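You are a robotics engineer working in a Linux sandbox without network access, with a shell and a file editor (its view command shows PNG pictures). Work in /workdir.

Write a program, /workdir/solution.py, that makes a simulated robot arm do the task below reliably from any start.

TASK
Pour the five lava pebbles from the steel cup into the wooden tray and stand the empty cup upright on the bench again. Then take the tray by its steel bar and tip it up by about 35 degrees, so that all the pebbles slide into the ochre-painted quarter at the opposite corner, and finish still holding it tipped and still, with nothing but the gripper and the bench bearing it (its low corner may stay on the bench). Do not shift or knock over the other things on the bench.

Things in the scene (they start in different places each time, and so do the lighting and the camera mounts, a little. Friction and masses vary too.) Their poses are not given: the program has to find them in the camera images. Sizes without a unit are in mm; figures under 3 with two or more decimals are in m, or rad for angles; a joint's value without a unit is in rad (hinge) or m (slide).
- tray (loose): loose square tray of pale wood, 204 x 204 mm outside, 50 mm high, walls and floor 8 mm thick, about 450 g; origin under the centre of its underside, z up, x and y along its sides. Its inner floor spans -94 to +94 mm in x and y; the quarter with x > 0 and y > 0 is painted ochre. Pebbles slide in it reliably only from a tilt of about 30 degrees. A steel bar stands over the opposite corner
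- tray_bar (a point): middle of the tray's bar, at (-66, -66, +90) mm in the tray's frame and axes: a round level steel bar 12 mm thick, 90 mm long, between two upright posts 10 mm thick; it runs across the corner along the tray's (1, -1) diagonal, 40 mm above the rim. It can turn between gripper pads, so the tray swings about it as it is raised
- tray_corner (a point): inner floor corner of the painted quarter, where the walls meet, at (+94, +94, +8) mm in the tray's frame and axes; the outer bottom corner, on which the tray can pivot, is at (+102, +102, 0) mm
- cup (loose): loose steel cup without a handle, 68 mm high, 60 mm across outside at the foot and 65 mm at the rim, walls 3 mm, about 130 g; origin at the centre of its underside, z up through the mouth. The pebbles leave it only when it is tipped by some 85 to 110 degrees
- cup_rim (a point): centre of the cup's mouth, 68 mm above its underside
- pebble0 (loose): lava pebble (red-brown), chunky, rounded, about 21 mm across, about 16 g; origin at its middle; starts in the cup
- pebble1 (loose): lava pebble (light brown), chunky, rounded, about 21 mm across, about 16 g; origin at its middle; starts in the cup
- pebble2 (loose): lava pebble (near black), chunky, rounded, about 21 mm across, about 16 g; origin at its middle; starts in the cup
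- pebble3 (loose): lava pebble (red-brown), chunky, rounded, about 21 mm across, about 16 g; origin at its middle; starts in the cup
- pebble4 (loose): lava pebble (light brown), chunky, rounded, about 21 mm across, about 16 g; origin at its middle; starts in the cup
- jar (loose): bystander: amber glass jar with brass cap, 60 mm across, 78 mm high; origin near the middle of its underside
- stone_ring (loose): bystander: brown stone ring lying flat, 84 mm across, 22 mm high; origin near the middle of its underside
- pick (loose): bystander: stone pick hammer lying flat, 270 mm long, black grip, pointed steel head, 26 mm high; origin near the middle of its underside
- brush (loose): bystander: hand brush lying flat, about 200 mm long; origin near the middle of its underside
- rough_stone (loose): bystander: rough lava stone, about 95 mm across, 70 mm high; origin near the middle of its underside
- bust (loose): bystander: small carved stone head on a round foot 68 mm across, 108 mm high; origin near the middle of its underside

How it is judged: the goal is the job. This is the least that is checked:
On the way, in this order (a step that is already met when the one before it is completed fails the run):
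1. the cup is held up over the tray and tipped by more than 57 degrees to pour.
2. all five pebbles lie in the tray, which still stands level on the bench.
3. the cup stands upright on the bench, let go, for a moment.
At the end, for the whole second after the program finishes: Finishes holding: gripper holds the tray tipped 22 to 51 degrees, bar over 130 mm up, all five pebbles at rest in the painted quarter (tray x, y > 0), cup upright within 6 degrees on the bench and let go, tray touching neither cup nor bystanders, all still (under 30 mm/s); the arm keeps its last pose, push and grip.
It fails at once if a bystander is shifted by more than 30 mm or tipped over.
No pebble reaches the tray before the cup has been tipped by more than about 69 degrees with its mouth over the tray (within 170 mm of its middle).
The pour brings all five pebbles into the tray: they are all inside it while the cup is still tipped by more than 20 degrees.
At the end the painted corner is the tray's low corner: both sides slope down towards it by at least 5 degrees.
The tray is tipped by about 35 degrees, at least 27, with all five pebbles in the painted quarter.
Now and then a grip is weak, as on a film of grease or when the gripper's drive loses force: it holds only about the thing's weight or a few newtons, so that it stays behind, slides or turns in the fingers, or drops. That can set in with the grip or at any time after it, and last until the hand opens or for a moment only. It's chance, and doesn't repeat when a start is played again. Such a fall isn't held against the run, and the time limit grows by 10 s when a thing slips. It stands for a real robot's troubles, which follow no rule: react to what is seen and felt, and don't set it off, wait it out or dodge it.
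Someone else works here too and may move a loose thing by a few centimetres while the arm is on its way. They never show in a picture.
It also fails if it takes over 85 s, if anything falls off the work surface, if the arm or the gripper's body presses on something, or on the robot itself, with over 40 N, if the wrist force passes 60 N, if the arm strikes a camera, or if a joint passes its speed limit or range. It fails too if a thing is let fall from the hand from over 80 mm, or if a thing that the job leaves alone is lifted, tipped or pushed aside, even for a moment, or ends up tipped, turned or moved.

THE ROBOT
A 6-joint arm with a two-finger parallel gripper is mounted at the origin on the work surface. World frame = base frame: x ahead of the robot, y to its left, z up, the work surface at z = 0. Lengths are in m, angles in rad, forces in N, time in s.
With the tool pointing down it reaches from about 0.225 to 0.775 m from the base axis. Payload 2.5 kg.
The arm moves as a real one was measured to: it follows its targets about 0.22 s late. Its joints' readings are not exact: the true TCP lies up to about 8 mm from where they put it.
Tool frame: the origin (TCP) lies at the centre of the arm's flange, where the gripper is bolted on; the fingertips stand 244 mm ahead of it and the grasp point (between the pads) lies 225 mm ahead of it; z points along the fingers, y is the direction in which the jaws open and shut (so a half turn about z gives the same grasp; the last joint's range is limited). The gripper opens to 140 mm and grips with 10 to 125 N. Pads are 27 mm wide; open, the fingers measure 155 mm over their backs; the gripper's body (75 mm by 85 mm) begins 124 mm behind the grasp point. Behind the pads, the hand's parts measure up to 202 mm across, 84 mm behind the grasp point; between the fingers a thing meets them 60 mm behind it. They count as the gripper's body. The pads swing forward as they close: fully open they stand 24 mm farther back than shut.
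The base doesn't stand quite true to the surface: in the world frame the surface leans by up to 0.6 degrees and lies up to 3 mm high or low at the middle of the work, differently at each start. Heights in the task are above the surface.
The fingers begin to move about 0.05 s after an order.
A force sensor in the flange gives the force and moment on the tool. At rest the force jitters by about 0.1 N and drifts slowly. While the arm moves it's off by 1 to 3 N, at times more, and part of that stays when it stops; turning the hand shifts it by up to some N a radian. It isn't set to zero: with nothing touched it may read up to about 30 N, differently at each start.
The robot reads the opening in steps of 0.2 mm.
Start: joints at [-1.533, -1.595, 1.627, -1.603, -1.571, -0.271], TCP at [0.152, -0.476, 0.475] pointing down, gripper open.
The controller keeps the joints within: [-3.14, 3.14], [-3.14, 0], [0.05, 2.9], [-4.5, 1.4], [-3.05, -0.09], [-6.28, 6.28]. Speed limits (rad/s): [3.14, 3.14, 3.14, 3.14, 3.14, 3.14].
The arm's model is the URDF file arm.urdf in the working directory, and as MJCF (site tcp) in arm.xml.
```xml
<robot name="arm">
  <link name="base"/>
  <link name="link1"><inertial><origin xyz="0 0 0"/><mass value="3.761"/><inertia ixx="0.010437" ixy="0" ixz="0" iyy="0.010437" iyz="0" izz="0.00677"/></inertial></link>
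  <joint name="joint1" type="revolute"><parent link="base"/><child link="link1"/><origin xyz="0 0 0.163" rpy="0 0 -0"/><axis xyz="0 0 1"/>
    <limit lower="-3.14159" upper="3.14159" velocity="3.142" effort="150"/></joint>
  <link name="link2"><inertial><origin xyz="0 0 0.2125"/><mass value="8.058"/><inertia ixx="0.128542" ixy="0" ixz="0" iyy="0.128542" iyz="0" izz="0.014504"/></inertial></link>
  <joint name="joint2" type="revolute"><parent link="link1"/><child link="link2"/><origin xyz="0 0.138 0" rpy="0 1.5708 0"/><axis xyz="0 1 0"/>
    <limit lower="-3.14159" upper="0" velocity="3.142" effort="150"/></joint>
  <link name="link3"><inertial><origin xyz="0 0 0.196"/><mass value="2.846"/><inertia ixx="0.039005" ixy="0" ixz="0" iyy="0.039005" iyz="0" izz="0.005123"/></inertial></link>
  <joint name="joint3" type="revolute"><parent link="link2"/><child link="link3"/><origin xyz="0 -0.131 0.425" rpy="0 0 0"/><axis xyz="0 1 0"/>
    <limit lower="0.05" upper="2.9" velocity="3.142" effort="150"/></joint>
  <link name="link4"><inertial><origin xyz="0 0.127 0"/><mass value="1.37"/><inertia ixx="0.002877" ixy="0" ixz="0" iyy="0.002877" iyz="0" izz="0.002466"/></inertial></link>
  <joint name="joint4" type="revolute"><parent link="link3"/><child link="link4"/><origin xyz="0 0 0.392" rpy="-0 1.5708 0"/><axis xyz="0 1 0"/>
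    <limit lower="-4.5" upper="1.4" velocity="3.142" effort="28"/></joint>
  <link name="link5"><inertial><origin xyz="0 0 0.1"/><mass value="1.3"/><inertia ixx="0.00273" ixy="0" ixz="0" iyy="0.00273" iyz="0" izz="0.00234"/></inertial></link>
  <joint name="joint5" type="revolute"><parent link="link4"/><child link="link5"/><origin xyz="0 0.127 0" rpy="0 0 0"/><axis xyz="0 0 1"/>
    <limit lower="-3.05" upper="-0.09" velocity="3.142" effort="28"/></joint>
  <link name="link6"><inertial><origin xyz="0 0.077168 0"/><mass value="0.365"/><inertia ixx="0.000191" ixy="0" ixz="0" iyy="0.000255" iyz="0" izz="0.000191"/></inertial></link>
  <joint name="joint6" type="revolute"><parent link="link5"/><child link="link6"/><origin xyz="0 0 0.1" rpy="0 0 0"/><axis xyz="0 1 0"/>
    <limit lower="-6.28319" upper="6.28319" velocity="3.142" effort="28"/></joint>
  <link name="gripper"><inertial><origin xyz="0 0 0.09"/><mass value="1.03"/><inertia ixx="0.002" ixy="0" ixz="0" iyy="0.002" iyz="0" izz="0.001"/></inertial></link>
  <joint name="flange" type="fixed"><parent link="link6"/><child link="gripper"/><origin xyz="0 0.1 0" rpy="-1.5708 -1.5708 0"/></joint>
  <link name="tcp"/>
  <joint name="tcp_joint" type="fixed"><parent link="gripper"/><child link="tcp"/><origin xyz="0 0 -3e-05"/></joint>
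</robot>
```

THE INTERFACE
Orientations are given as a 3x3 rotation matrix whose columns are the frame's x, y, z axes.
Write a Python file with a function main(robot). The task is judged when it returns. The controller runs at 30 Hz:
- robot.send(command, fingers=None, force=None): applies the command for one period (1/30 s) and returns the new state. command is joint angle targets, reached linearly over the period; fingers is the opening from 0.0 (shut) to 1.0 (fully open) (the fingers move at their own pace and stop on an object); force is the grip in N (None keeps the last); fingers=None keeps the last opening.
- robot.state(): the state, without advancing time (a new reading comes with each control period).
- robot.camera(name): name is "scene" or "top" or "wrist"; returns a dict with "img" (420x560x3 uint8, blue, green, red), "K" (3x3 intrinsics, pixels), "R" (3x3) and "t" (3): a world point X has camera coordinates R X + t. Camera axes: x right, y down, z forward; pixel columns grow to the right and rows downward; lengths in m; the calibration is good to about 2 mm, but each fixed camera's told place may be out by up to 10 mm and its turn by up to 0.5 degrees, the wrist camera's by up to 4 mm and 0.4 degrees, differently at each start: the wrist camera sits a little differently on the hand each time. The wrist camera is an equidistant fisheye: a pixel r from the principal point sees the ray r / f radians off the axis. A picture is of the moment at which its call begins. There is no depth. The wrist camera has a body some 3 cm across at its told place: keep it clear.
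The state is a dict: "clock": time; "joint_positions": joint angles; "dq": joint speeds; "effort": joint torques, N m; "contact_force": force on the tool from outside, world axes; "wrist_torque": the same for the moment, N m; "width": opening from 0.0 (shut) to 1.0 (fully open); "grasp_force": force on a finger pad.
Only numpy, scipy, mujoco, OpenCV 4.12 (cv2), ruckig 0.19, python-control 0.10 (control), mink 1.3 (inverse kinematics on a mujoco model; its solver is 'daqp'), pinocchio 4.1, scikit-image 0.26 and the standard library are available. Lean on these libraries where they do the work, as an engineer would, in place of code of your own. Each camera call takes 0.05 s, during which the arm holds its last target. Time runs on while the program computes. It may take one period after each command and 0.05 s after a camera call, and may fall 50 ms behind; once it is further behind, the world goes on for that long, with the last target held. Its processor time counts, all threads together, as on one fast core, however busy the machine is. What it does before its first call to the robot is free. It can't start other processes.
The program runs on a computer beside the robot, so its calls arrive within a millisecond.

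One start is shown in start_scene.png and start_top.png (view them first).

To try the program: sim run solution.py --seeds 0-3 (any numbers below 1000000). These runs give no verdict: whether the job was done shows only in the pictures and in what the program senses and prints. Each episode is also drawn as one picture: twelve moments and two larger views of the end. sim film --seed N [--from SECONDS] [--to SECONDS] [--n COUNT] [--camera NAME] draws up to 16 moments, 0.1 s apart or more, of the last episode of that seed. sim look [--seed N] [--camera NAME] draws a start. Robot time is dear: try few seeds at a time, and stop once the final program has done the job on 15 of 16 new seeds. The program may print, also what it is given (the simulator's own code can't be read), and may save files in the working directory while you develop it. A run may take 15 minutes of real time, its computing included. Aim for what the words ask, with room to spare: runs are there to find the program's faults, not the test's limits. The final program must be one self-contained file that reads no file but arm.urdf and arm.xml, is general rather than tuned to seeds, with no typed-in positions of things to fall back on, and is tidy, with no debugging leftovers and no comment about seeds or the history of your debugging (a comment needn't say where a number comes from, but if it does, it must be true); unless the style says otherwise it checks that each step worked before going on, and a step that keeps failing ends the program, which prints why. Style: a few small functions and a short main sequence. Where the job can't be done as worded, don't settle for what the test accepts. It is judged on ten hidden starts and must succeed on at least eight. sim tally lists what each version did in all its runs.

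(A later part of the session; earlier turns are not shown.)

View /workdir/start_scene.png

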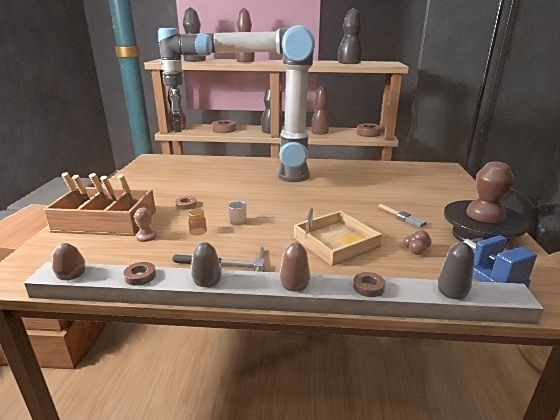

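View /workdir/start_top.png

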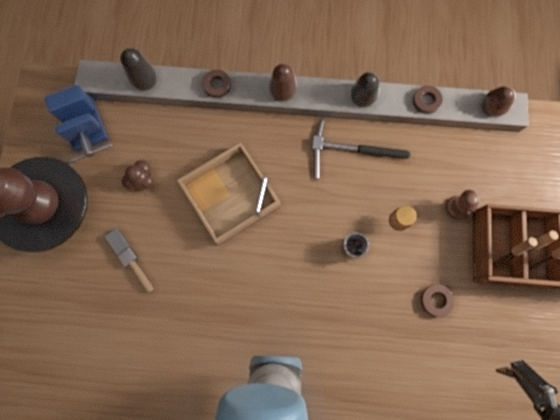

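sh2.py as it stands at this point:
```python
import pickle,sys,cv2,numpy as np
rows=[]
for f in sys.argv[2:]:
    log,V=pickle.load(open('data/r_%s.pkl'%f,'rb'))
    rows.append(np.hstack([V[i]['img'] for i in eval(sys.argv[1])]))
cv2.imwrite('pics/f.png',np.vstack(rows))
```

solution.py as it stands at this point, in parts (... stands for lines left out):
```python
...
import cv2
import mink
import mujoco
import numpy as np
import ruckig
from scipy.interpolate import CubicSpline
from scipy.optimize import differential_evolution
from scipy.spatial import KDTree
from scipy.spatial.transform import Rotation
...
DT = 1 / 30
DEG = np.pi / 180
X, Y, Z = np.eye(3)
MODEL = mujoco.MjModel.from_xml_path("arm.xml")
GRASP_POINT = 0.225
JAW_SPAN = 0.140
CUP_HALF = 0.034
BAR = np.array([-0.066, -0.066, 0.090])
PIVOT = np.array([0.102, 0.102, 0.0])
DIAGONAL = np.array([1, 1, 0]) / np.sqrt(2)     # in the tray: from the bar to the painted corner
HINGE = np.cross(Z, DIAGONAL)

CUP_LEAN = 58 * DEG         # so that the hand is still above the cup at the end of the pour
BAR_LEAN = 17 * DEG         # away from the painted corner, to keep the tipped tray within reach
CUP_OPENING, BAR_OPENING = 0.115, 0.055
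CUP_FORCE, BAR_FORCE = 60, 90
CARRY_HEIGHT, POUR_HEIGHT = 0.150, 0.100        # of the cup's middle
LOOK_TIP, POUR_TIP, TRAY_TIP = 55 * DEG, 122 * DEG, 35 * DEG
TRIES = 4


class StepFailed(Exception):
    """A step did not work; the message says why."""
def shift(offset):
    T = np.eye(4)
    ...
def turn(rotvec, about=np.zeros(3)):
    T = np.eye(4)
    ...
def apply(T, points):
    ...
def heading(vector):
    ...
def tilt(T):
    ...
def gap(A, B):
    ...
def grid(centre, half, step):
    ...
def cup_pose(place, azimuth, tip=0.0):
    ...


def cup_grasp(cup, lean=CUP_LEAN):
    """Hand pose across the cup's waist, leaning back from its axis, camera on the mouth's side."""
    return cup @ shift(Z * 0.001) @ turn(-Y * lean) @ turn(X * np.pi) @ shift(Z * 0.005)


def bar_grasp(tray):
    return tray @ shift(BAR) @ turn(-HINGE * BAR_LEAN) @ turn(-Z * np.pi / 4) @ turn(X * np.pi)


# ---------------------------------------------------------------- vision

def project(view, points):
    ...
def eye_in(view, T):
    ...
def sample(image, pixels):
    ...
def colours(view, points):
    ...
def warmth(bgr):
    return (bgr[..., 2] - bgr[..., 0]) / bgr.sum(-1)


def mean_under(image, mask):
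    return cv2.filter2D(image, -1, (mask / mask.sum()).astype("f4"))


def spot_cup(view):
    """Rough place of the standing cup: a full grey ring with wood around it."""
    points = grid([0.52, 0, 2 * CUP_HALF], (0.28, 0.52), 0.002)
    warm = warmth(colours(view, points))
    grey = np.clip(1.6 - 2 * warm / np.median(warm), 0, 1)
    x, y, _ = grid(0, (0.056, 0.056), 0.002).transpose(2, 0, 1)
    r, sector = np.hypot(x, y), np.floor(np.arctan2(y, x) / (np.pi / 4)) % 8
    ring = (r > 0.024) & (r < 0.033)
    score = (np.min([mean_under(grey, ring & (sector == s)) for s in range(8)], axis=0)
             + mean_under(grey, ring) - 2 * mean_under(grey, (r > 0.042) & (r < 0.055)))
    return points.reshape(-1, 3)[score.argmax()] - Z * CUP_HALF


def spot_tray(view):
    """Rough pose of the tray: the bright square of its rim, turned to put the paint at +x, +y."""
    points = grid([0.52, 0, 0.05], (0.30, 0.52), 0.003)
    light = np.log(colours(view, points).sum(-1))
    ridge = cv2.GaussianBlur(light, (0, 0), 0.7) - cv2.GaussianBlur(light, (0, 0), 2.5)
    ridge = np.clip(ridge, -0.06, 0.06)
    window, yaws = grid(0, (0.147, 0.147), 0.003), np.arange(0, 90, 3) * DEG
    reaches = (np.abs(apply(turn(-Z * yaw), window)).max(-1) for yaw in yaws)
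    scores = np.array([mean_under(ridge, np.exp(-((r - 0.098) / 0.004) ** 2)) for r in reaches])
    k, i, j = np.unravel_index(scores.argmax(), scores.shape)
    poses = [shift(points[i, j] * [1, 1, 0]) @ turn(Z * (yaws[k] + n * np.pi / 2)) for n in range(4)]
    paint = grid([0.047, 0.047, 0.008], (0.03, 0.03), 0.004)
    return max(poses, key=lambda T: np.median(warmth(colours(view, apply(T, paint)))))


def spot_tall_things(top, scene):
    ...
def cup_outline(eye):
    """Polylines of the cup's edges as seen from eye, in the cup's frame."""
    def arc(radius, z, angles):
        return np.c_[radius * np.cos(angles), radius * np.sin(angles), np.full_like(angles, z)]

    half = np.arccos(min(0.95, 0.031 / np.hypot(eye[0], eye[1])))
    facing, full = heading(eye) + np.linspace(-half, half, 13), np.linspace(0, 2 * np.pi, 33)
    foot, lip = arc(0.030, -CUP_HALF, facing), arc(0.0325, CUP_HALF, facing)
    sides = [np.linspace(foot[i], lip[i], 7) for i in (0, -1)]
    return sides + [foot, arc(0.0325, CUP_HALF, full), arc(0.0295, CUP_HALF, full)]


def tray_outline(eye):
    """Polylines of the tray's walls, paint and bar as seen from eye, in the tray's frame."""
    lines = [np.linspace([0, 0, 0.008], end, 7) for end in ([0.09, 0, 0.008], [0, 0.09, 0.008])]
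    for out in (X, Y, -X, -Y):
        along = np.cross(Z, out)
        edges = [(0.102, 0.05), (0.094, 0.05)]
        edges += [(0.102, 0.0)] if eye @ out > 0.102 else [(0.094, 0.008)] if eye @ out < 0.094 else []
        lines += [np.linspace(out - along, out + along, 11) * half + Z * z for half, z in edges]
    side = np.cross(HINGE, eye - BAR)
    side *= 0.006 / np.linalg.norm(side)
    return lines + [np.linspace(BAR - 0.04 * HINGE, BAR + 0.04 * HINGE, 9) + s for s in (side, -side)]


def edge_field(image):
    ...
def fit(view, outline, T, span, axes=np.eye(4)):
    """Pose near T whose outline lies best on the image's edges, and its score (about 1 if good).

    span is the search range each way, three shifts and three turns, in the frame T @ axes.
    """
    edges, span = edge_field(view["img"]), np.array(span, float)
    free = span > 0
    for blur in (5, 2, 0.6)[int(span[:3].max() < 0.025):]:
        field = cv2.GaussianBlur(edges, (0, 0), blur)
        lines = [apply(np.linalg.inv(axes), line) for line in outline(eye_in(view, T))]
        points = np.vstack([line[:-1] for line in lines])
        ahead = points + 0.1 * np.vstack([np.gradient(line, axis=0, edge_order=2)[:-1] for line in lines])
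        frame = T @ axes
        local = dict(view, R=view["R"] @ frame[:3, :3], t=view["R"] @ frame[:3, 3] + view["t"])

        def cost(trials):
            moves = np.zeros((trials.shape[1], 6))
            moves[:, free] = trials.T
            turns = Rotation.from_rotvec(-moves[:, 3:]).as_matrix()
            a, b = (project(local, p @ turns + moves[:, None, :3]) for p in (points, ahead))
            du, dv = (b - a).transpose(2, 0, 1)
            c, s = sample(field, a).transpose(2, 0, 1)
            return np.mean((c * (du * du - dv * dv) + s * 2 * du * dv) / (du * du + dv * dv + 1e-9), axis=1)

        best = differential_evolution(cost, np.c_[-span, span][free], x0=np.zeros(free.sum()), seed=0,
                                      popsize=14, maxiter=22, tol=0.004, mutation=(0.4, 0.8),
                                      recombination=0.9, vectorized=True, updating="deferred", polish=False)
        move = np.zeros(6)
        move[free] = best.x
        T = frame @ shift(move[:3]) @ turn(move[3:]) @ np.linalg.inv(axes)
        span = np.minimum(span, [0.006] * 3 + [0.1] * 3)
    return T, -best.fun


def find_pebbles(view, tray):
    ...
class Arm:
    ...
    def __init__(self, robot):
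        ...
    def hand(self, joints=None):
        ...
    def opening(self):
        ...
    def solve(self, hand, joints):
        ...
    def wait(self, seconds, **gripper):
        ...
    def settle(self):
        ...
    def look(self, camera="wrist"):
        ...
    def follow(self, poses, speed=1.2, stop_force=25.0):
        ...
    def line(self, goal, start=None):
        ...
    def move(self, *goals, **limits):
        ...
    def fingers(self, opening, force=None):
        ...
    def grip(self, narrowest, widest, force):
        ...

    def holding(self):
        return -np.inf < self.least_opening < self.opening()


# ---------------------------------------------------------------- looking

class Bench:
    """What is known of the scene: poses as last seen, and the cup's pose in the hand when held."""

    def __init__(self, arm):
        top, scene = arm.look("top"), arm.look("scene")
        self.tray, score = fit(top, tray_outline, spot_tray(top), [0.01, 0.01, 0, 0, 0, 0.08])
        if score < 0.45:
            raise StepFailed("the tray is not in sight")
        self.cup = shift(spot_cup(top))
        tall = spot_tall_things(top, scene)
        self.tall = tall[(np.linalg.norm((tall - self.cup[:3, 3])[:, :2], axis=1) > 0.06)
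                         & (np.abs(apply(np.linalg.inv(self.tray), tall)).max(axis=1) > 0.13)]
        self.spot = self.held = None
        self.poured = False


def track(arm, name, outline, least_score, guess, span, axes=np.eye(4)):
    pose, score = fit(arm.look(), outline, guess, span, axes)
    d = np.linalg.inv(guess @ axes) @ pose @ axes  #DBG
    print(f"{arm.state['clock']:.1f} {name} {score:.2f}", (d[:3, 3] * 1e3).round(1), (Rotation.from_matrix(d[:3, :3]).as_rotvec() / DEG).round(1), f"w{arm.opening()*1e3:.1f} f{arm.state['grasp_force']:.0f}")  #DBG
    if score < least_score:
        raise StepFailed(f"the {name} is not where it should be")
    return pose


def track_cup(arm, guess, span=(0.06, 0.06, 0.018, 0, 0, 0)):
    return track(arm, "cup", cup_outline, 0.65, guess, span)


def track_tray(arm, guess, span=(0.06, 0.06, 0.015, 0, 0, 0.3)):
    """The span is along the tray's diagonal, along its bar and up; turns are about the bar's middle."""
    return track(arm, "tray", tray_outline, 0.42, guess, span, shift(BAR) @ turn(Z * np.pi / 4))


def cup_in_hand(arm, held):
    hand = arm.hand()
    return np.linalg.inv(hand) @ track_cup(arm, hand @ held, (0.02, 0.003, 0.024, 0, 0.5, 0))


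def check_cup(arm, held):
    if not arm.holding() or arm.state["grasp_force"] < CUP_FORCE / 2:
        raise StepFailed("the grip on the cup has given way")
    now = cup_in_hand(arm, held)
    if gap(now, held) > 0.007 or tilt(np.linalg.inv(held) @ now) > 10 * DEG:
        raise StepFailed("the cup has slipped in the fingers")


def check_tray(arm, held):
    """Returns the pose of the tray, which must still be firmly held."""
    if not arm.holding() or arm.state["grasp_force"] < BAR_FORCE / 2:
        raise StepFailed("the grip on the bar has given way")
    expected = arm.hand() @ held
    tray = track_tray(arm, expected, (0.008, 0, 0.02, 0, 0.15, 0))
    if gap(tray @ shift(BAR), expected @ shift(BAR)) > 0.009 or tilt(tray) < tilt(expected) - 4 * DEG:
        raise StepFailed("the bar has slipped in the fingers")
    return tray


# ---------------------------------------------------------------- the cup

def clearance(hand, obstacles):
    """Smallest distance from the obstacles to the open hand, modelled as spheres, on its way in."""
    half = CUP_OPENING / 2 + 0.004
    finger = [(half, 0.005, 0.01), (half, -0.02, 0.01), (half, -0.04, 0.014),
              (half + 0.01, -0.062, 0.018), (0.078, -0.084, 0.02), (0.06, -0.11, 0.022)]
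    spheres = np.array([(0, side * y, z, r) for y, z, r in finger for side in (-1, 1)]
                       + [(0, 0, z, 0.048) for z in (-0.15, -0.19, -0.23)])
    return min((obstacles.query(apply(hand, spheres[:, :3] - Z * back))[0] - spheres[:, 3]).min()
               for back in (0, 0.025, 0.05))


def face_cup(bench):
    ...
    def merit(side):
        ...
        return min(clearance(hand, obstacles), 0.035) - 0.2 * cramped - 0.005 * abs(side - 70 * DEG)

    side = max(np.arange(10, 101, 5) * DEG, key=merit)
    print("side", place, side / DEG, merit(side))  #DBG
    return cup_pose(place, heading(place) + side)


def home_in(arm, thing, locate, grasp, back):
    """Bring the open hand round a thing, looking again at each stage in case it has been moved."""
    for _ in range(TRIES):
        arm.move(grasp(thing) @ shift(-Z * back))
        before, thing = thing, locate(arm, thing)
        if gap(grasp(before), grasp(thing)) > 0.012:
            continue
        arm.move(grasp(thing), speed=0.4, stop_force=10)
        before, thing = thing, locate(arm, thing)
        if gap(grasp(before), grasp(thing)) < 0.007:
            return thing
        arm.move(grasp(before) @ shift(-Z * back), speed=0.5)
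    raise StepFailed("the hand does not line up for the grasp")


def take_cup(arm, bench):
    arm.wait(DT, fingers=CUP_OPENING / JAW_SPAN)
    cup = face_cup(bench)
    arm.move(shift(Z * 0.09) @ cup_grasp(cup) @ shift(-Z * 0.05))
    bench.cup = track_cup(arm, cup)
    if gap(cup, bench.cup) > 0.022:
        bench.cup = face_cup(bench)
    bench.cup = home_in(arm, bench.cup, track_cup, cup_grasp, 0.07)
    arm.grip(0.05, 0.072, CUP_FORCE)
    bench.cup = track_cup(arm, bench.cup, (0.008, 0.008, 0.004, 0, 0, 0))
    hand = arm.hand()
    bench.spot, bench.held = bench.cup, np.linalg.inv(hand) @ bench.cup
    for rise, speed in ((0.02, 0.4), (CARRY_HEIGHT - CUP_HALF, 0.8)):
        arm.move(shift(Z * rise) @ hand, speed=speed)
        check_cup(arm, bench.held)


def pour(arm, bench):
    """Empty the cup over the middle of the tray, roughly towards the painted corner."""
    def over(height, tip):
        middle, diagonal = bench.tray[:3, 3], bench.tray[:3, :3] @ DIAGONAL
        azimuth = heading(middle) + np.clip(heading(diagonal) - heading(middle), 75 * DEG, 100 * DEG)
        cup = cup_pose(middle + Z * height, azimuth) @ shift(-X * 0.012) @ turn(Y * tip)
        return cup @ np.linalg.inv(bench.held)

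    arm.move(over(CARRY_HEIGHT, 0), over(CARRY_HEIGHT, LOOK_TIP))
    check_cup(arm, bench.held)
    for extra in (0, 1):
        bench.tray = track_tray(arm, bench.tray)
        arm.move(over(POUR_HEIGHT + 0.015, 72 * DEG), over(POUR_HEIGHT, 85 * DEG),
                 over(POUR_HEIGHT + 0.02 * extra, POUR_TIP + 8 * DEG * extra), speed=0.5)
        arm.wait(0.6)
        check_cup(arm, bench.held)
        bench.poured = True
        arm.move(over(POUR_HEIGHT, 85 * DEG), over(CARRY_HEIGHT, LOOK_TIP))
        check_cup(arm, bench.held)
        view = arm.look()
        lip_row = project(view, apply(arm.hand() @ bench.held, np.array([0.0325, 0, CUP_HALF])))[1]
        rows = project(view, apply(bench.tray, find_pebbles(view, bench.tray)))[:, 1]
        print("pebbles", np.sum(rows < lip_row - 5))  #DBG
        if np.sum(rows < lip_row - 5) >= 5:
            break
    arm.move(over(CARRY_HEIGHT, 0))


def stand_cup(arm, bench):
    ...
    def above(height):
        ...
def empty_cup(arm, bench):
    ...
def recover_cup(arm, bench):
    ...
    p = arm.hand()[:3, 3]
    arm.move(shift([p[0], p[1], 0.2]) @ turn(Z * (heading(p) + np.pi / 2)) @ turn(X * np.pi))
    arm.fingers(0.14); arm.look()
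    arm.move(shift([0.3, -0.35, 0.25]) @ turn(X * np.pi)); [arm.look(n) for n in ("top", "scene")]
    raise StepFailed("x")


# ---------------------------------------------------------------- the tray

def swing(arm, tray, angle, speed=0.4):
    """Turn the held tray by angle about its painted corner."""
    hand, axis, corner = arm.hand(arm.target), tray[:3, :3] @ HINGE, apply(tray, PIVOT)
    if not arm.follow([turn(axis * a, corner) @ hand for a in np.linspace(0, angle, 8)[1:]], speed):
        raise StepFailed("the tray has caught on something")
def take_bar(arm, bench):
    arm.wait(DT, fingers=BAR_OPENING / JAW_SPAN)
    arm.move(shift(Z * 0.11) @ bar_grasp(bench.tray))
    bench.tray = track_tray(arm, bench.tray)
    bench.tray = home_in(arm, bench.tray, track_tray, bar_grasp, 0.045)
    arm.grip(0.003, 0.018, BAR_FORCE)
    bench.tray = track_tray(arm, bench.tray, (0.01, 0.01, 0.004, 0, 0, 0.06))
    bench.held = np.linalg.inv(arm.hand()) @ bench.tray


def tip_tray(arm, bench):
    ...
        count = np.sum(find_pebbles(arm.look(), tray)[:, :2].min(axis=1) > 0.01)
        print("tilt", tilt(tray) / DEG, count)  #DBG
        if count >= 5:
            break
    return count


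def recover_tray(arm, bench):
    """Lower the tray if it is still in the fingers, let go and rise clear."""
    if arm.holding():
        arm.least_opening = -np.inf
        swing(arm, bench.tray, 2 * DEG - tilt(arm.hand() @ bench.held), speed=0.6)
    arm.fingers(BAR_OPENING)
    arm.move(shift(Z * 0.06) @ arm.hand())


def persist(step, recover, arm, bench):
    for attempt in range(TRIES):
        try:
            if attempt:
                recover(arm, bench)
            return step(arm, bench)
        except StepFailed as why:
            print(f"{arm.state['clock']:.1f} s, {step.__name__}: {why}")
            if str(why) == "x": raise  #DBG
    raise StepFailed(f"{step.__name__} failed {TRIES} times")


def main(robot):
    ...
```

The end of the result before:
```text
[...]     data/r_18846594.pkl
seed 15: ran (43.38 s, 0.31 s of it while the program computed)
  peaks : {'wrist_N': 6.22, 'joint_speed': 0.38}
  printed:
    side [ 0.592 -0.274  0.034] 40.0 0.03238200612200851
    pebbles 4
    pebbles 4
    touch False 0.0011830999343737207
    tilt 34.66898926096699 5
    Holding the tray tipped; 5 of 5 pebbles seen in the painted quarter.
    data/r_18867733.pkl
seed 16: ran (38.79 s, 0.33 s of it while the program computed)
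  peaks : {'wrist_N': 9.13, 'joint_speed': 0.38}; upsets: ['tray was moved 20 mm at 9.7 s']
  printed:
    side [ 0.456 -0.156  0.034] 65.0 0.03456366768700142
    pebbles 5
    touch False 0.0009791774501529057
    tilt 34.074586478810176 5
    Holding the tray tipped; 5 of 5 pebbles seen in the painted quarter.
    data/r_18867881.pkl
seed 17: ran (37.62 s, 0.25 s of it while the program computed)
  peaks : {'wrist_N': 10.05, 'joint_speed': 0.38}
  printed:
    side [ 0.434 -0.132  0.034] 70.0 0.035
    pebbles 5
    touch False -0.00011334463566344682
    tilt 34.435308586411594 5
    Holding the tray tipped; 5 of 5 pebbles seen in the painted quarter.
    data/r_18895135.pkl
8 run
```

```bash
cd /workdir; sed -n '/^seed 12: ran/,/^seed 13/p' o.txt | tail -42; python3 - <<'E'
import pickle,cv2,numpy as np
V=pickle.load(open('data/r_18830871.pkl','rb'))[1]; W=pickle.load(open('data/r_18867733.pkl','rb'))[1]
ims=[V[i]['img'] for i in(12,20,21,22,23,24,-3)]+[W[12]['img']]
cv2.imwrite('pics/f.png',np.vstack([np.hstack(ims[:4]),np.hstack(ims[4:])]))
E
```

View /workdir/pics/f.png

```text
    21.3 cup 1.15 [0.9 0.2 1. ] [ 0.  -2.9  0. ] w60.5 f60
    23.7 cup 0.90 [0.9 0.2 1. ] [-0.  -3.5 -0. ] w60.5 f60
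    pebbles 4
    28.0 cup 1.21 [0.7 0.  0.7] [-0.  -3.1 -0. ] w60.5 f60
    29.3 cup 1.00 [-0.1  0.1 -0. ] [-0.   0.1  0. ] w60.5 f60
    touch False 0.0008875091576014335
    33.2 cup 1.10 [-2.5  0.4 -0.3] [ 0.  0. -0.] w115.0 f0
    35.7 tray 0.76 [ 2.5 -0.3 -2.2] [0.  0.  0.1] w54.9 f0
    37.0 tray 0.59 [  6.7  -1.9 -11.2] [ 0.   0.  -0.4] w54.9 f0
    37.8 tray 0.65 [-6.4  2.  11.7] [0.  0.  0.2] w54.9 f0
    38.7 tray 0.58 [  6.2  -2.1 -11.7] [ 0.   0.  -0.1] w54.9 f0
    39.6 tray 0.59 [ 0.1 -0.2  0.3] [0.  0.  0.1] w54.9 f0
    40.8 tray 0.63 [-6.1  2.  11.5] [ 0.  0. -0.] w54.9 f0
    41.9 s, tip_tray: the hand does not line up for the grasp
    44.2 tray 0.77 [-0.2  0.1 -0.1] [0. 0. 0.] w54.9 f0
    45.5 tray 0.61 [  6.6  -2.  -10.4] [ 0.   0.  -0.3] w54.9 f0
    46.3 tray 0.59 [ 0.3 -0.2 -0.7] [0.  0.  0.1] w54.9 f0
    47.5 tray 0.63 [-6.3  1.8 11.6] [0.  0.  0.2] w54.9 f0
    49.5 tray 0.59 [  6.2  -1.9 -11.6] [ 0.   0.  -0.2] w54.9 f0
    50.4 tray 0.65 [-6.2  2.2 11.3] [0.  0.  0.1] w54.9 f0
    50.4 s, tip_tray: the hand does not line up for the grasp
    52.7 tray 0.77 [ 0.1 -0.  -0.3] [0. 0. 0.] w54.9 f0
    54.0 tray 0.60 [  6.6  -2.1 -10.2] [ 0.   0.  -0.3] w54.9 f0
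    54.8 tray 0.66 [-6.2  2.3 11.2] [0.  0.  0.1] w54.9 f0
    55.7 tray 0.57 [  5.9  -2.1 -10.8] [ 0.   0.  -0.1] w54.9 f0
    56.5 tray 0.67 [-5.9  2.  10.6] [0.  0.  0.1] w54.9 f0
    56.5 s, tip_tray: the hand does not line up for the grasp
    58.9 tray 0.77 [-0.   0.1  0.2] [ 0.   0.  -0.1] w54.9 f0
    60.1 tray 0.60 [  6.7  -2.1 -10.5] [ 0.   0.  -0.3] w54.9 f0
    61.0 tray 0.66 [-6.2  2.2 11.2] [0.  0.  0.1] w54.9 f0
    61.9 tray 0.67 [-0.   0.2 -0.1] [ 0.   0.  -0.1] w54.9 f0
    63.1 tray 0.57 [ 5.7 -2.4 -8.6] [ 0.  0. -0.] w54.9 f0
    65.0 tray 0.68 [-5.6  1.8  8.4] [0.  0.  0.3] w54.9 f0
    66.1 tray 0.67 [0.4 0.3 0.2] [ 0.   0.  -0.2] w54.9 f0
    66.5 tray 0.61 [ 1.1 -0.6 -1.1] [0.  0.  0.1] w7.0 f90
    70.5 tray 0.78 [-0.5  0.   2.3] [-0.   0.5 -0. ] w7.0 f89
    tilt 35.50426125014641 4
    74.2 tray 0.77 [-0.5 -0.   2.5] [ 0.   0.5 -0. ] w7.0 f89
    tilt 35.477800719077784 5
    Holding the tray tipped; 5 of 5 pebbles seen in the painted quarter.
    data/r_18830871.pkl
seed 13: ran (36.82 s, 0.25 s of it while the program computed)
```

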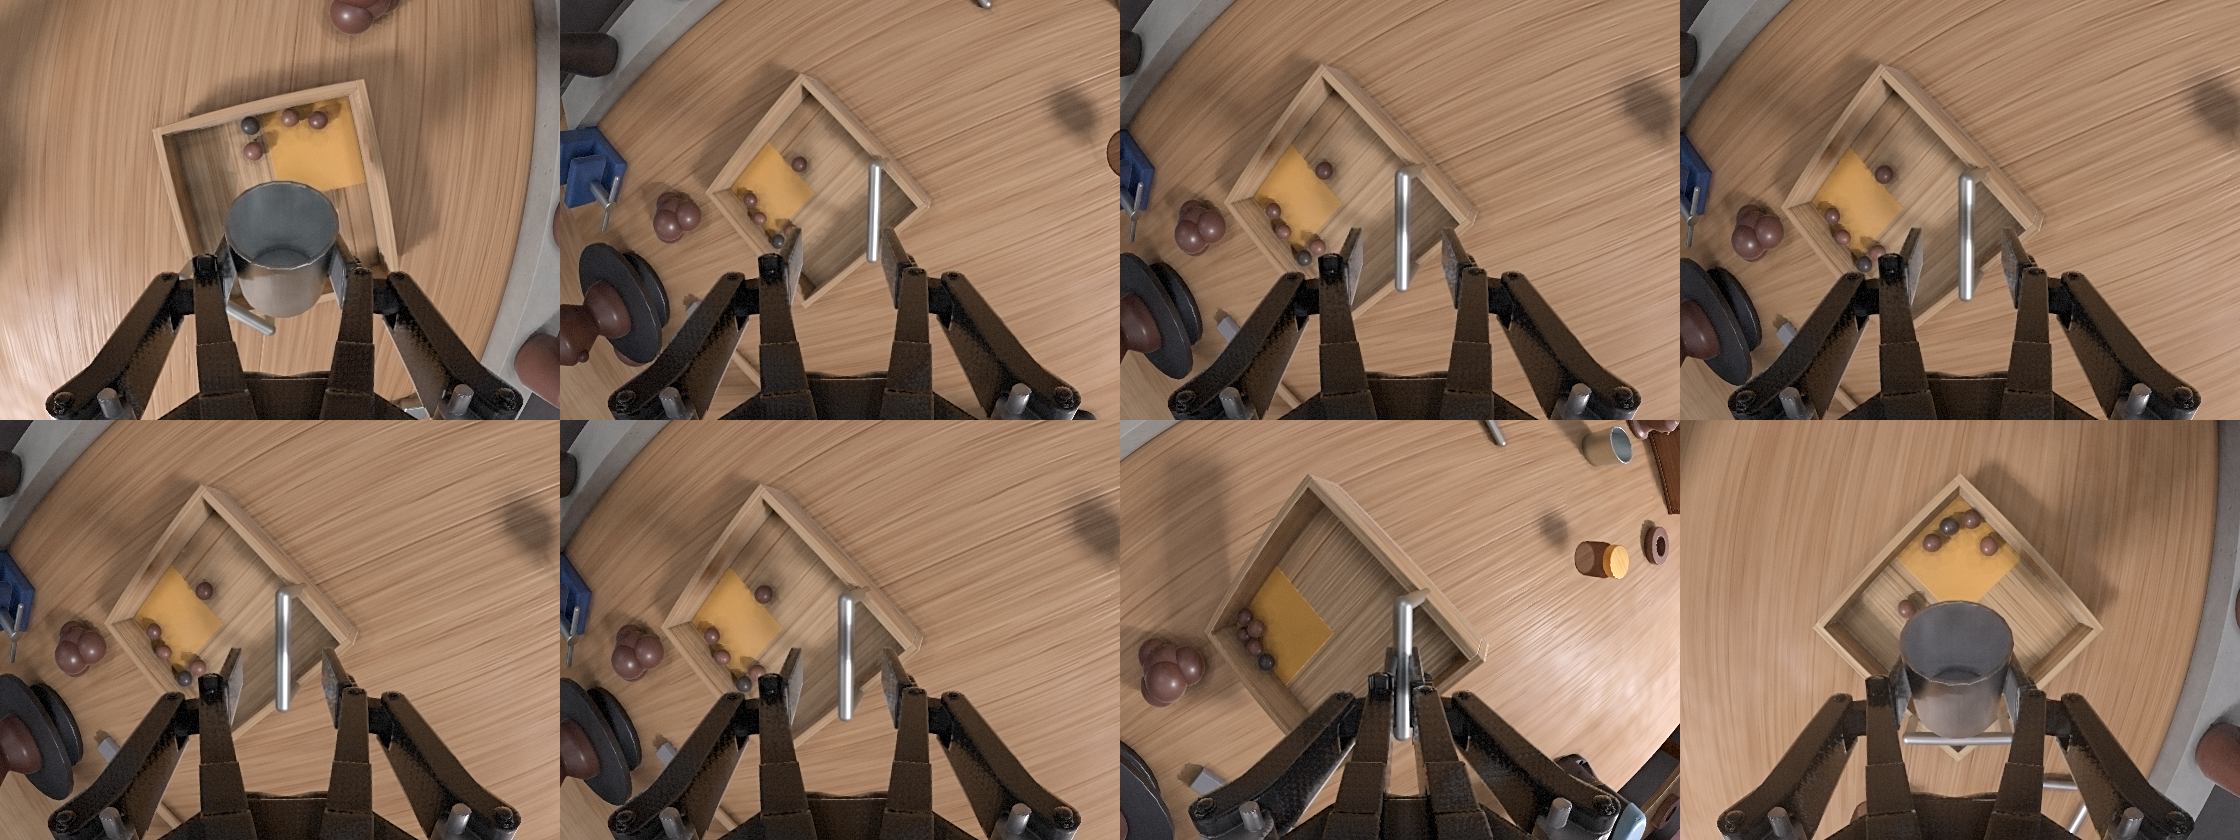

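```bash
cd /workdir; python3 - <<'E'
s=open('solution.py').read()
def rep(a,b):
    global s
    assert s.count(a)==1,a
    s=s.replace(a,b)
def between(a,b,new):
    global s
    i=s.index(a); j=s.index(b,i); s=s[:i]+new+s[j:]
between('def spot_cup','def spot_tray','''def grey_map(view):
    """Points over the work area at the height of the cup's rim, and how grey the view is there."""
    points = grid([0.52, 0, 2 * CUP_HALF], (0.28, 0.52), 0.002)
    warm = warmth(colours(view, points))
    return points, np.clip(1.6 - 2 * warm / np.median(warm), 0, 1)


def spot_cup(view):
    """Rough place of the standing cup: a full grey ring with wood around it."""
    points, grey = grey_map(view)
    x, y, _ = grid(0, (0.056, 0.056), 0.002).transpose(2, 0, 1)
    r, sector = np.hypot(x, y), np.floor(np.arctan2(y, x) / (np.pi / 4)) % 8
    ring = (r > 0.024) & (r < 0.033)
    score = (np.min([mean_under(grey, ring & (sector == s)) for s in range(8)], axis=0)
             + mean_under(grey, ring) - 2 * mean_under(grey, (r > 0.042) & (r < 0.055)))
    return points.reshape(-1, 3)[score.argmax()] - Z * CUP_HALF


def spot_fallen_cup(view, first_view):
    """Rough place of the cup, however it lies: the grey patch that is not some other thing."""
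    points, grey = grey_map(view)
    elsewhere = np.linalg.norm((points - spot_cup(first_view))[..., :2], axis=-1) > 0.05
    score = cv2.GaussianBlur(np.clip(grey - grey_map(first_view)[1] * elsewhere, 0, 1), (0, 0), 10)
    return points.reshape(-1, 3)[score.argmax()] - Z * CUP_HALF


''')
between('    foot, lip = arc','def tray_outline','''    foot, lip = arc(0.030, -CUP_HALF, facing), arc(0.0325, CUP_HALF, facing)
    sides = [np.linspace(foot[i], lip[i], 7) for i in (0, -1)]
    if eye[2] > CUP_HALF:
        return sides + [foot, arc(0.0325, CUP_HALF, full), arc(0.0295, CUP_HALF, full)]
    return sides + [lip, arc(0.030, -CUP_HALF, full) if eye[2] < -CUP_HALF else foot]


''')
rep("span = np.minimum(span, [0.006] * 3 + [0.1] * 3)","span = np.minimum(span, [0.008, 0.008, 0.012, 0.1, 0.1, 0.1])")
rep("popsize=14, maxiter=22","popsize=18, maxiter=28")
rep('''def bar_grasp''','''def overhead(place, height):
    """Hand pointing down over a place, the camera to the left as seen from the base."""
    return cup_pose([place[0], place[1], height], heading(place) + np.pi / 2) @ turn(X * np.pi)


def bar_grasp''')
rep("CUP_OPENING, BAR_OPENING = 0.115, 0.055","CUP_OPENING, TIGHT_OPENING, BAR_OPENING = 0.115, 0.085, 0.055")
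between('class Bench','def track(','''class Bench:
    """What is known of the scene and of the job's progress."""

    def __init__(self, arm):
        self.home = arm.hand()[:3, 3]
        self.first_view = arm.look("top")
        self.tray = survey_tray(self.first_view)
        self.cup = shift(spot_cup(self.first_view))     # where it last rested
        tall = spot_tall_things(self.first_view, arm.look("scene"))
        self.tall = tall[(np.linalg.norm((tall - self.cup[:3, 3])[:, :2], axis=1) > 0.06)
                         & ~self.in_tray(tall, margin=0.03)]
        self.spot = None        # the cup's pose when first taken, to which it goes back
        self.held = None        # pose of the gripped thing in the hand's frame
        self.poured = self.stood = False

    def in_tray(self, points, margin=0.0):
        return np.abs(apply(np.linalg.inv(self.tray), points)[..., :2]).max(-1) < 0.102 + margin


def survey_tray(view):
    tray, score = fit(view, tray_outline, spot_tray(view), (0.01, 0.01, 0, 0, 0, 0.08))
    if score < 0.42:
        raise StepFailed("the tray is not in sight")
    return tray


''')
between('def track_cup','def check_cup','''def track_cup(arm, guess, reach=0.06, rise=0.018):
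    """The resting cup, standing or lying, within reach sideways and rise in height of the guess."""
    world_axes = np.linalg.inv(shift(-guess[:3, 3]) @ guess)
    spin = 0.3 if tilt(guess) > 45 * DEG else 0
    return track(arm, "cup", cup_outline, 0.65, guess, (reach, reach, rise, 0, 0, spin), world_axes)


def track_tray(arm, guess, reach=0.06, rise=0.0):
    """The level tray. Its height shows well only from afar, so by default the guess's is kept."""
    return track(arm, "tray", tray_outline, 0.42, guess, (reach, reach, rise, 0, 0, 5 * reach))


def cup_in_hand(arm, held):
    hand = arm.hand()
    return np.linalg.inv(hand) @ track(arm, "cup", cup_outline, 0.65, hand @ held, CUP_PLAY)


def tray_in_hand(arm, held):
    hand, bar_axes = arm.hand(), shift(BAR) @ turn(Z * np.pi / 4)
    return np.linalg.inv(hand) @ track(arm, "tray", tray_outline, 0.42, hand @ held, BAR_PLAY, bar_axes)


def best_cup(arm, guesses, span, axes=np.eye(4)):
    """The cup's pose, from whichever of several guesses leads to the best fit."""
    view = arm.look()
    fits = [fit(view, cup_outline, guess, span, axes) for guess in guesses]
    print("best", [round(f[1], 2) for f in fits])  #DBG
    return max(fits, key=lambda result: result[1])


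''')
rep("TRIES = 4\n","""CUP_PLAY = (0.02, 0.003, 0.024, 0, 0.5, 0)      # how the cup and the bar can slide and turn in the pads
BAR_PLAY = (0.008, 0, 0.02, 0, 0.15, 0)
TRIES = 4
""")
between('    expected = arm.hand() @ held','# ---------------------------------------------------------------- the cup','''    expected, tray = arm.hand() @ held, arm.hand() @ tray_in_hand(arm, held)
    if gap(tray @ shift(BAR), expected @ shift(BAR)) > 0.009 or tilt(tray) < TRAY_TIP - 4 * DEG:
        raise StepFailed("the bar has slipped in the fingers")
    return tray


''')
between('def clearance','def home_in','''def clearance(hand, opening, obstacles):
    """Smallest distance from the obstacles to the open hand, modelled as spheres, on its way in."""
    half = opening / 2 + 0.004
    finger = [(half, 0.005, 0.01), (half, -0.02, 0.01), (half, -0.04, 0.014),
              (half + 0.01, -0.062, 0.018), (0.078, -0.084, 0.02), (0.06, -0.11, 0.022)]
    spheres = np.array([(0, side * y, z, r) for y, z, r in finger for side in (-1, 1)]
                       + [(0, 0, z, 0.048) for z in (-0.15, -0.19, -0.23)])
    return min((obstacles.query(apply(hand, spheres[:, :3] - Z * back))[0] - spheres[:, 3]).min()
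               for back in (0, 0.025, 0.05))


def plan_cup_grasp(bench):
    """The cup's pose turned to the roomiest side for the hand, the hand's lean, and its opening."""
    place = bench.cup[:3, 3]
    tray = np.vstack([np.linspace(line[0], line[-1], 40) for line in tray_outline(Z)[2:]])
    obstacles = KDTree(np.vstack([bench.tall, apply(bench.tray, tray[tray[:, 2] > 0.04])]))
    sides = [(side, CUP_LEAN) for side in np.arange(10, 101, 5) * DEG]
    if bench.in_tray(place, margin=0.05):
        sides += [(side, STEEP_LEAN) for side in np.arange(-60, 241, 15) * DEG]
    ways = [(cup_pose(place, heading(place) + side), lean, 0.005 * abs(side - 70 * DEG)) for side, lean in sides]
    if tilt(bench.cup) > 45 * DEG:
        ways = [(bench.cup, CUP_LEAN, 0)]
    plans = []
    for cup, lean, awkward in ways:
        hand = cup_grasp(cup, lean)
        cramped = 0.2 * max(0, 0.30 - np.hypot(*apply(hand, -0.39 * Z)[:2]))    # wrist near the base
        for opening, tight in ((CUP_OPENING, 0), (TIGHT_OPENING, 0.02)):
            room = clearance(hand, opening, obstacles)
            if room > 0:
                merit = min(room, 0.035) + 0.1 * min(room, 0.01) - awkward - cramped - tight
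                plans.append((merit, cup, lean, opening))
    if not plans:
        raise StepFailed("there is no room for the fingers round the cup")
    m, c, l, o = max(plans, key=lambda plan: plan[0]); print("plan", place.round(3), round(m, 3), round((heading(c[:, 1]) - np.pi / 2 - heading(place)) / DEG), l / DEG, o)  #DBG
    return max(plans, key=lambda plan: plan[0])[1:]


''')
rep("BAR_LEAN = 17","STEEP_LEAN = 25 * DEG       # for a cup that stands in or beside the tray\nBAR_LEAN = 17")
between('def take_cup','def pour','''def take_cup(arm, bench):
    """Grasp the cup and lift it. Returns whether the grasp is one to pour with."""
    cup, lean, opening = plan_cup_grasp(bench)
    arm.wait(DT, fingers=opening / JAW_SPAN)
    arm.move(shift(Z * 0.09) @ cup_grasp(cup, lean) @ shift(-Z * 0.05))
    bench.cup = track_cup(arm, cup)
    if gap(cup, bench.cup) > 0.02:
        bench.cup, lean, opening = plan_cup_grasp(bench)
        arm.wait(DT, fingers=opening / JAW_SPAN)
    bench.cup = home_in(arm, bench.cup, track_cup, lambda pose: cup_grasp(pose, lean), 0.07)
    bench.stood = False
    arm.grip(0.05, 0.072, CUP_FORCE)
    bench.cup = track_cup(arm, bench.cup, 0.012, 0.004)
    hand = arm.hand()
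    bench.held = np.linalg.inv(hand) @ bench.cup
    if bench.spot is None:
        bench.spot = bench.cup
    for rise, speed in ((0.02, 0.4), (CARRY_HEIGHT - CUP_HALF, 0.8)):
        arm.move(shift(Z * rise) @ hand, speed=speed)
        check_cup(arm, bench.held)
    if tilt(hand) > np.pi - 45 * DEG:
        arm.move(overhead(hand[:3, 3], LOOK_HEIGHT))
    return lean == CUP_LEAN


''')
rep("CARRY_HEIGHT, POUR_HEIGHT = 0.150, 0.100        # of","LOOK_HEIGHT, CARRY_HEIGHT, POUR_HEIGHT = 0.17, 0.15, 0.10       # of")
between('def pour','# ---------------------------------------------------------------- the tray','''def count_poured(arm, bench):
    """Pebbles seen in the part of the tray that the held cup does not hide."""
    view = arm.look()
    lip_row = project(view, apply(arm.hand() @ bench.held, np.array([0.0325, 0, CUP_HALF])))[1]
    rows = project(view, apply(bench.tray, find_pebbles(view, bench.tray)))[:, 1]
    print("pebbles", np.sum(rows < lip_row - 5))  #DBG
    return np.sum(rows < lip_row - 5)


def pour(arm, bench):
    """Empty the cup over the middle of the tray; tip it once more, further, if a pebble is not seen."""
    def over(height, tip, back=0.012):
        middle, diagonal = bench.tray[:3, 3], bench.tray[:3, :3] @ DIAGONAL
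        azimuth = heading(middle) + np.clip(heading(diagonal) - heading(middle), 75 * DEG, 100 * DEG)
        cup = cup_pose(middle + Z * height, azimuth) @ shift(-X * back) @ turn(Y * tip)
        return cup @ np.linalg.inv(bench.held)

    if tilt(arm.hand() @ bench.held) < 20 * DEG:
        arm.move(over(CARRY_HEIGHT, 0), over(CARRY_HEIGHT, LOOK_TIP))
    else:
        arm.move(over(CARRY_HEIGHT, LOOK_TIP))
    check_cup(arm, bench.held)
    bench.tray = track_tray(arm, bench.tray, rise=0.012)
    for again in (0, 1):
        arm.move(over(CARRY_HEIGHT - 0.01, 62 * DEG), over(POUR_HEIGHT, 85 * DEG),
                 over(POUR_HEIGHT + 0.02 * again, POUR_TIP + 8 * DEG * again), speed=0.5)
        arm.wait(0.6)
        check_cup(arm, bench.held)
        bench.poured = True
        arm.move(over(POUR_HEIGHT, 85 * DEG), over(CARRY_HEIGHT, 62 * DEG), over(LOOK_HEIGHT, LOOK_TIP, 0.08))
        check_cup(arm, bench.held)
        if count_poured(arm, bench) >= 5:
            break
    arm.move(over(CARRY_HEIGHT, 0, 0.08))


def set_down(arm, bench, pose):
    """Lower the cup to the pose until it is felt to touch, let go, draw back and see that it is there."""
    hand = pose @ np.linalg.inv(bench.held)
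    arm.move(shift(Z * 0.004) @ hand, speed=0.3)
    r = arm.follow(arm.line(shift(-Z * 0.006) @ hand), speed=0.02, stop_force=2.5)
    print("touch", r, (arm.hand() @ bench.held - pose)[2, 3])  #DBG
    arm.fingers(TIGHT_OPENING)
    back = arm.hand() @ shift(-Z * 0.05)
    arm.move(back, shift(Z * 0.11) @ back, speed=0.8)
    bench.cup = track_cup(arm, pose)


def stand_cup(arm, bench):
    """Stand the cup where it came from, with the hand on the side from which it was taken."""
    spot = bench.spot
    if np.linalg.inv(bench.held)[0, 2] < -np.sin(STEEP_LEAN):       # it has swung right round in the pads
        spot = spot @ turn(Z * np.pi)
    for height, speed in ((CARRY_HEIGHT - CUP_HALF, 1.2), (0.02, 0.6)):
        arm.move(shift(Z * height) @ spot @ np.linalg.inv(bench.held), speed=speed)
        bench.held = cup_in_hand(arm, bench.held)
    set_down(arm, bench, spot)
    bench.stood = True


def empty_cup(arm, bench):
    for _ in range(2):
        if not (bench.poured and bench.stood):
            if take_cup(arm, bench) and not bench.poured:
                pour(arm, bench)
            stand_cup(arm, bench)
    if not bench.poured:
        raise StepFailed("the cup cannot be taken in a way to pour with")


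def stand_back(arm, bench, opening):
    """Let go, move out of the top camera's view and look afresh. Returns that view."""
    arm.fingers(opening)
    raised = shift(Z * max(0.03, 0.22 - arm.hand()[2, 3])) @ arm.hand()
    arm.move(raised, overhead(bench.home, 0.25), speed=1.6)
    view = arm.look("top")
    bench.tray = survey_tray(view)
    return view


def find_fallen_cup(arm, bench):
    place = spot_fallen_cup(stand_back(arm, bench, TIGHT_OPENING), bench.first_view)
    arm.move(overhead(place, LOOK_HEIGHT), speed=1.6)
    if bench.in_tray(place, margin=0.05):
        bench.tray = track_tray(arm, bench.tray, rise=0.012)
    standing = best_cup(arm, [shift(place)], (0.035, 0.035, 0.015, 0, 0, 0))
    lying = best_cup(arm, [cup_pose(place, a, np.pi / 2) for a in np.arange(0, 360, 45) * DEG],
                     (0.035, 0.035, 0.015, 0, 0, 0.45), turn(-Y * np.pi / 2))
    bench.cup = max(standing, lying, key=lambda result: result[1])[0]
    if lying[1] > standing[1]:      # look from one end to tell the mouth from the foot
        axis = bench.cup[:3, 2] * np.sign(bench.cup[:3, 2] @ arm.hand()[:3, 0])
        arm.move(overhead(place, LOOK_HEIGHT) + shift(axis * 0.06) - np.eye(4))
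        bench.cup = best_cup(arm, [bench.cup, bench.cup @ turn(X * np.pi)],
                             (0.01, 0.01, 0.008, 0, 0, 0.15), turn(-Y * np.pi / 2))[0]
    print("fallen", bench.cup[:3, 3], bench.cup[:3, 2])  #DBG


def recover_cup(arm, bench):
    """Put the cup down if it is still in the fingers, or else find it."""
    if not arm.holding():
        return find_fallen_cup(arm, bench)
    barely_lifted = gap(arm.hand() @ bench.held, bench.cup) < 0.04
    if not barely_lifted and tilt(arm.hand() @ bench.held) > 30 * DEG:
        raised = shift(Z * (CARRY_HEIGHT - arm.hand()[2, 3])) @ arm.hand()
        arm.move(raised, overhead(raised[:3, 3], LOOK_HEIGHT), speed=0.8)
    guesses = [arm.hand() @ bench.held @ turn(Y * a * DEG) for a in (0, -45, -90, 45)]
    bench.held = np.linalg.inv(arm.hand()) @ best_cup(arm, guesses, CUP_PLAY)[0]
    if barely_lifted:
        set_down(arm, bench, bench.cup)
    else:
        stand_cup(arm, bench)


''')
rep("    bench.tray = track_tray(arm, bench.tray)\n    bench.tray = home_in","    bench.tray = track_tray(arm, bench.tray, rise=0.012)\n    bench.tray = home_in")
rep("track_tray(arm, bench.tray, (0.01, 0.01, 0.004, 0, 0, 0.06))","track_tray(arm, bench.tray, 0.012)")
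between('def recover_tray','def persist','''def recover_tray(arm, bench):
    """Lower the tray if it is still in the fingers, let go and find it again."""
    if arm.holding():
        tray = arm.hand() @ tray_in_hand(arm, bench.held)
        if tilt(tray) > 4 * DEG:
            swing(arm, tray, 3 * DEG - tilt(tray), speed=0.5)
    stand_back(arm, bench, BAR_OPENING)


''')
rep('''            if str(why) == "x": raise  #DBG\n''','')
open('solution.py','w').write(s)
E
cat > t2.py <<'E'
from solution import *
import pickle,glob
np.set_printoptions(precision=3,suppress=True,linewidth=150)
for f in '18578532 18577797 18594406'.split():
    log,V=pickle.load(open('data/r_%s.pkl'%f,'rb'))
    p=spot_fallen_cup(V[-2],V[0]); print(p, survey_tray(V[-2])[:3,3])
    T,s=fit(V[-3],cup_outline,shift(p),(0.035, 0.035, 0.015, 0, 0, 0)); print(' stand',T[:3,3],round(s,2))
    for a in range(0,360,45):
        T,s=fit(V[-3],cup_outline,cup_pose(p,a*DEG,np.pi/2),(0.035, 0.035, 0.015, 0, 0, .45),turn(-Y*np.pi/2)); print(' ',a,T[:3,3],round(heading(T[:,2])/DEG),round(s,2))
rng=np.random.default_rng(0)
for f in '18830871 18764445 18751704 18765657 18846594 18867733 18867881 18895135'.split():
    log,V=pickle.load(open('data/r_%s.pkl'%f,'rb')); T0=survey_tray(V[0])
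    ii=[i for i,v in enumerate(V) if abs(v['state']['width']*140-55)<1][:3]
    r=[fit(V[ii[0]],tray_outline,shift(rng.uniform(-1,1,3)*[.015,.015,.005])@T0,(.06,.06,.012,0,0,.3)) for k in range(4)]
    T=r[0][0]; print(f,[(round(t[2,3]*1e3,1),round(s,2)) for t,s in r],[(round(gap(fit(V[i],tray_outline,T,(.06,.06,0,0,0,.3))[0],T)*1e3,1)) for i in ii[1:]])
E
OMP_NUM_THREADS=1 python3 t2.py | sed 's/np.float64//g'
```

```text
[ 0.24  -0.52   0.034] [0.58  0.208 0.   ]
 stand [ 0.262 -0.555 -0.005] 0.02
  0 [ 0.279 -0.516  0.037] 14 0.34
  45 [ 0.254 -0.477  0.021] 78 0.26
  90 [ 0.264 -0.509  0.042] 84 0.21
  135 [ 0.236 -0.54   0.061] 156 0.18
  180 [ 0.219 -0.567  0.049] 161 0.19
  225 [ 0.194 -0.522  0.014] -101 0.43
  270 [ 0.279 -0.488  0.071] -98 0.3
  315 [ 0.219 -0.566  0.05 ] -20 0.23
[ 0.24  -0.52   0.034] [0.563 0.226 0.   ]
 stand [ 0.244 -0.473  0.027] 0.13
  0 [ 0.272 -0.555  0.07 ] -15 0.28
  45 [ 0.258 -0.468  0.027] 19 0.32
  90 [ 0.287 -0.487  0.061] 87 0.16
  135 [ 0.232 -0.577  0.041] 163 0.22
  180 [ 0.274 -0.556  0.071] 165 0.19
  225 [ 0.237 -0.476  0.011] -157 0.35
  270 [ 0.288 -0.486  0.063] -97 0.3
  315 [ 0.239 -0.572  0.056] -17 0.27
[ 0.24  -0.45   0.034] [0.599 0.142 0.   ]
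 stand [ 0.236 -0.4    0.028] 0.22
  0 [ 0.227 -0.412  0.017] -26 0.74
  45 [ 0.218 -0.416  0.015] 60 0.38
  90 [ 0.241 -0.4    0.031] 83 0.39
  135 [ 0.218 -0.424  0.006] 148 0.64
  180 [ 0.224 -0.418  0.012] 154 0.71
  225 [ 0.219 -0.415  0.016] -117 0.45
  270 [ 0.247 -0.432  0.054] -103 0.52
  315 [ 0.226 -0.414  0.014] -26 0.7
18830871 [((-2.9), (0.76)), ((-2.5), (0.76)), ((-2.6), (0.76)), ((-2.6), (0.76))] [(0.8), (0.7)]
18764445 [((-4.8), (0.85)), ((-4.8), (0.85)), ((-4.9), (0.85)), ((-4.9), (0.85))] [(0.5), (0.9)]
18751704 [((-12.2), (0.86)), ((-12.1), (0.86)), ((-12.1), (0.86)), ((-12.2), (0.86))] [(1.6), (2.4)]
18765657 [((-4.4), (0.82)), ((-4.6), (0.82)), ((-4.5), (0.82)), ((-4.6), (0.82))] [(1.1), (1.4)]
18846594 [((-4.3), (0.75)), ((-4.4), (0.75)), ((-4.3), (0.75)), ((-4.3), (0.75))] [(0.4), (0.5)]
18867733 [((0.4), (0.75)), ((0.3), (0.75)), ((0.2), (0.75)), ((0.4), (0.75))] [(1.3), (1.9)]
18867881 [((-0.9), (0.76)), ((-0.8), (0.76)), ((-0.6), (0.76)), ((-0.7), (0.76))] [(1.0), (1.1)]
18895135 [((0.6), (0.87)), ((0.6), (0.87)), ((0.6), (0.87)), ((0.4), (0.87))] [(1.0), (1.4)]
```

```bash
cd /workdir; sed -i 's/rise=0.012/rise=0.016/; s/reach=0.06, rise=0.018/reach=0.06, rise=0.022/; s/points = grid(\[0.52, 0, 2 \* CUP_HALF\], (0.28, 0.52), 0.002)/points = grid([0.54, 0, 2 * CUP_HALF], (0.26, 0.52), 0.002)/' solution.py
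sed -i 's/p=spot_fallen_cup(V\[-2\],V\[0\]);/v=dict(V[-2],img=V[-2]["img"].copy()); v["img"][295:]=V[0]["img"][295:]; p=spot_fallen_cup(v,V[0]);/; /^rng/,$d' t2.py;  OMP_NUM_THREADS=1 python3 t2.py
```

```text
[0.576 0.216 0.034] [0.58  0.208 0.   ]
 stand [ 0.583  0.211 -0.004] 0.41
  0 [0.547 0.198 0.072] 24 0.47
  45 [0.637 0.224 0.039] 19 0.44
  90 [0.579 0.21  0.038] 88 0.75
  135 [0.572 0.26  0.036] 113 0.51
  180 [0.576 0.215 0.019] 176 0.57
  225 [0.567 0.213 0.043] -102 0.53
  270 [0.58  0.208 0.028] -94 0.71
  315 [0.576 0.214 0.017] -8 0.56
[0.598 0.164 0.034] [0.563 0.226 0.   ]
 stand [0.594 0.155 0.037] 0.91
  0 [0.596 0.152 0.007] 15 0.52
  45 [ 0.604  0.132 -0.005] 37 0.69
  90 [0.586 0.186 0.034] 69 0.43
  135 [ 0.604  0.139 -0.001] 127 0.43
  180 [0.6   0.139 0.001] -170 0.48
  225 [ 0.604  0.133 -0.001] -143 0.58
  270 [0.594 0.177 0.073] -78 0.4
  315 [ 0.604  0.137 -0.004] -55 0.54
[0.61  0.08  0.034] [0.599 0.142 0.   ]
 stand [0.593 0.076 0.064] 0.39
  0 [0.623 0.075 0.055] 29 0.54
  45 [0.599 0.056 0.043] 34 0.64
  90 [0.591 0.06  0.036] 118 0.43
  135 [0.61  0.072 0.035] 130 0.51
  180 [0.634 0.043 0.001] -160 0.38
  225 [0.599 0.058 0.048] -148 0.54
  270 [0.598 0.061 0.029] -59 0.47
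  315 [0.609 0.073 0.042] -52 0.56
```

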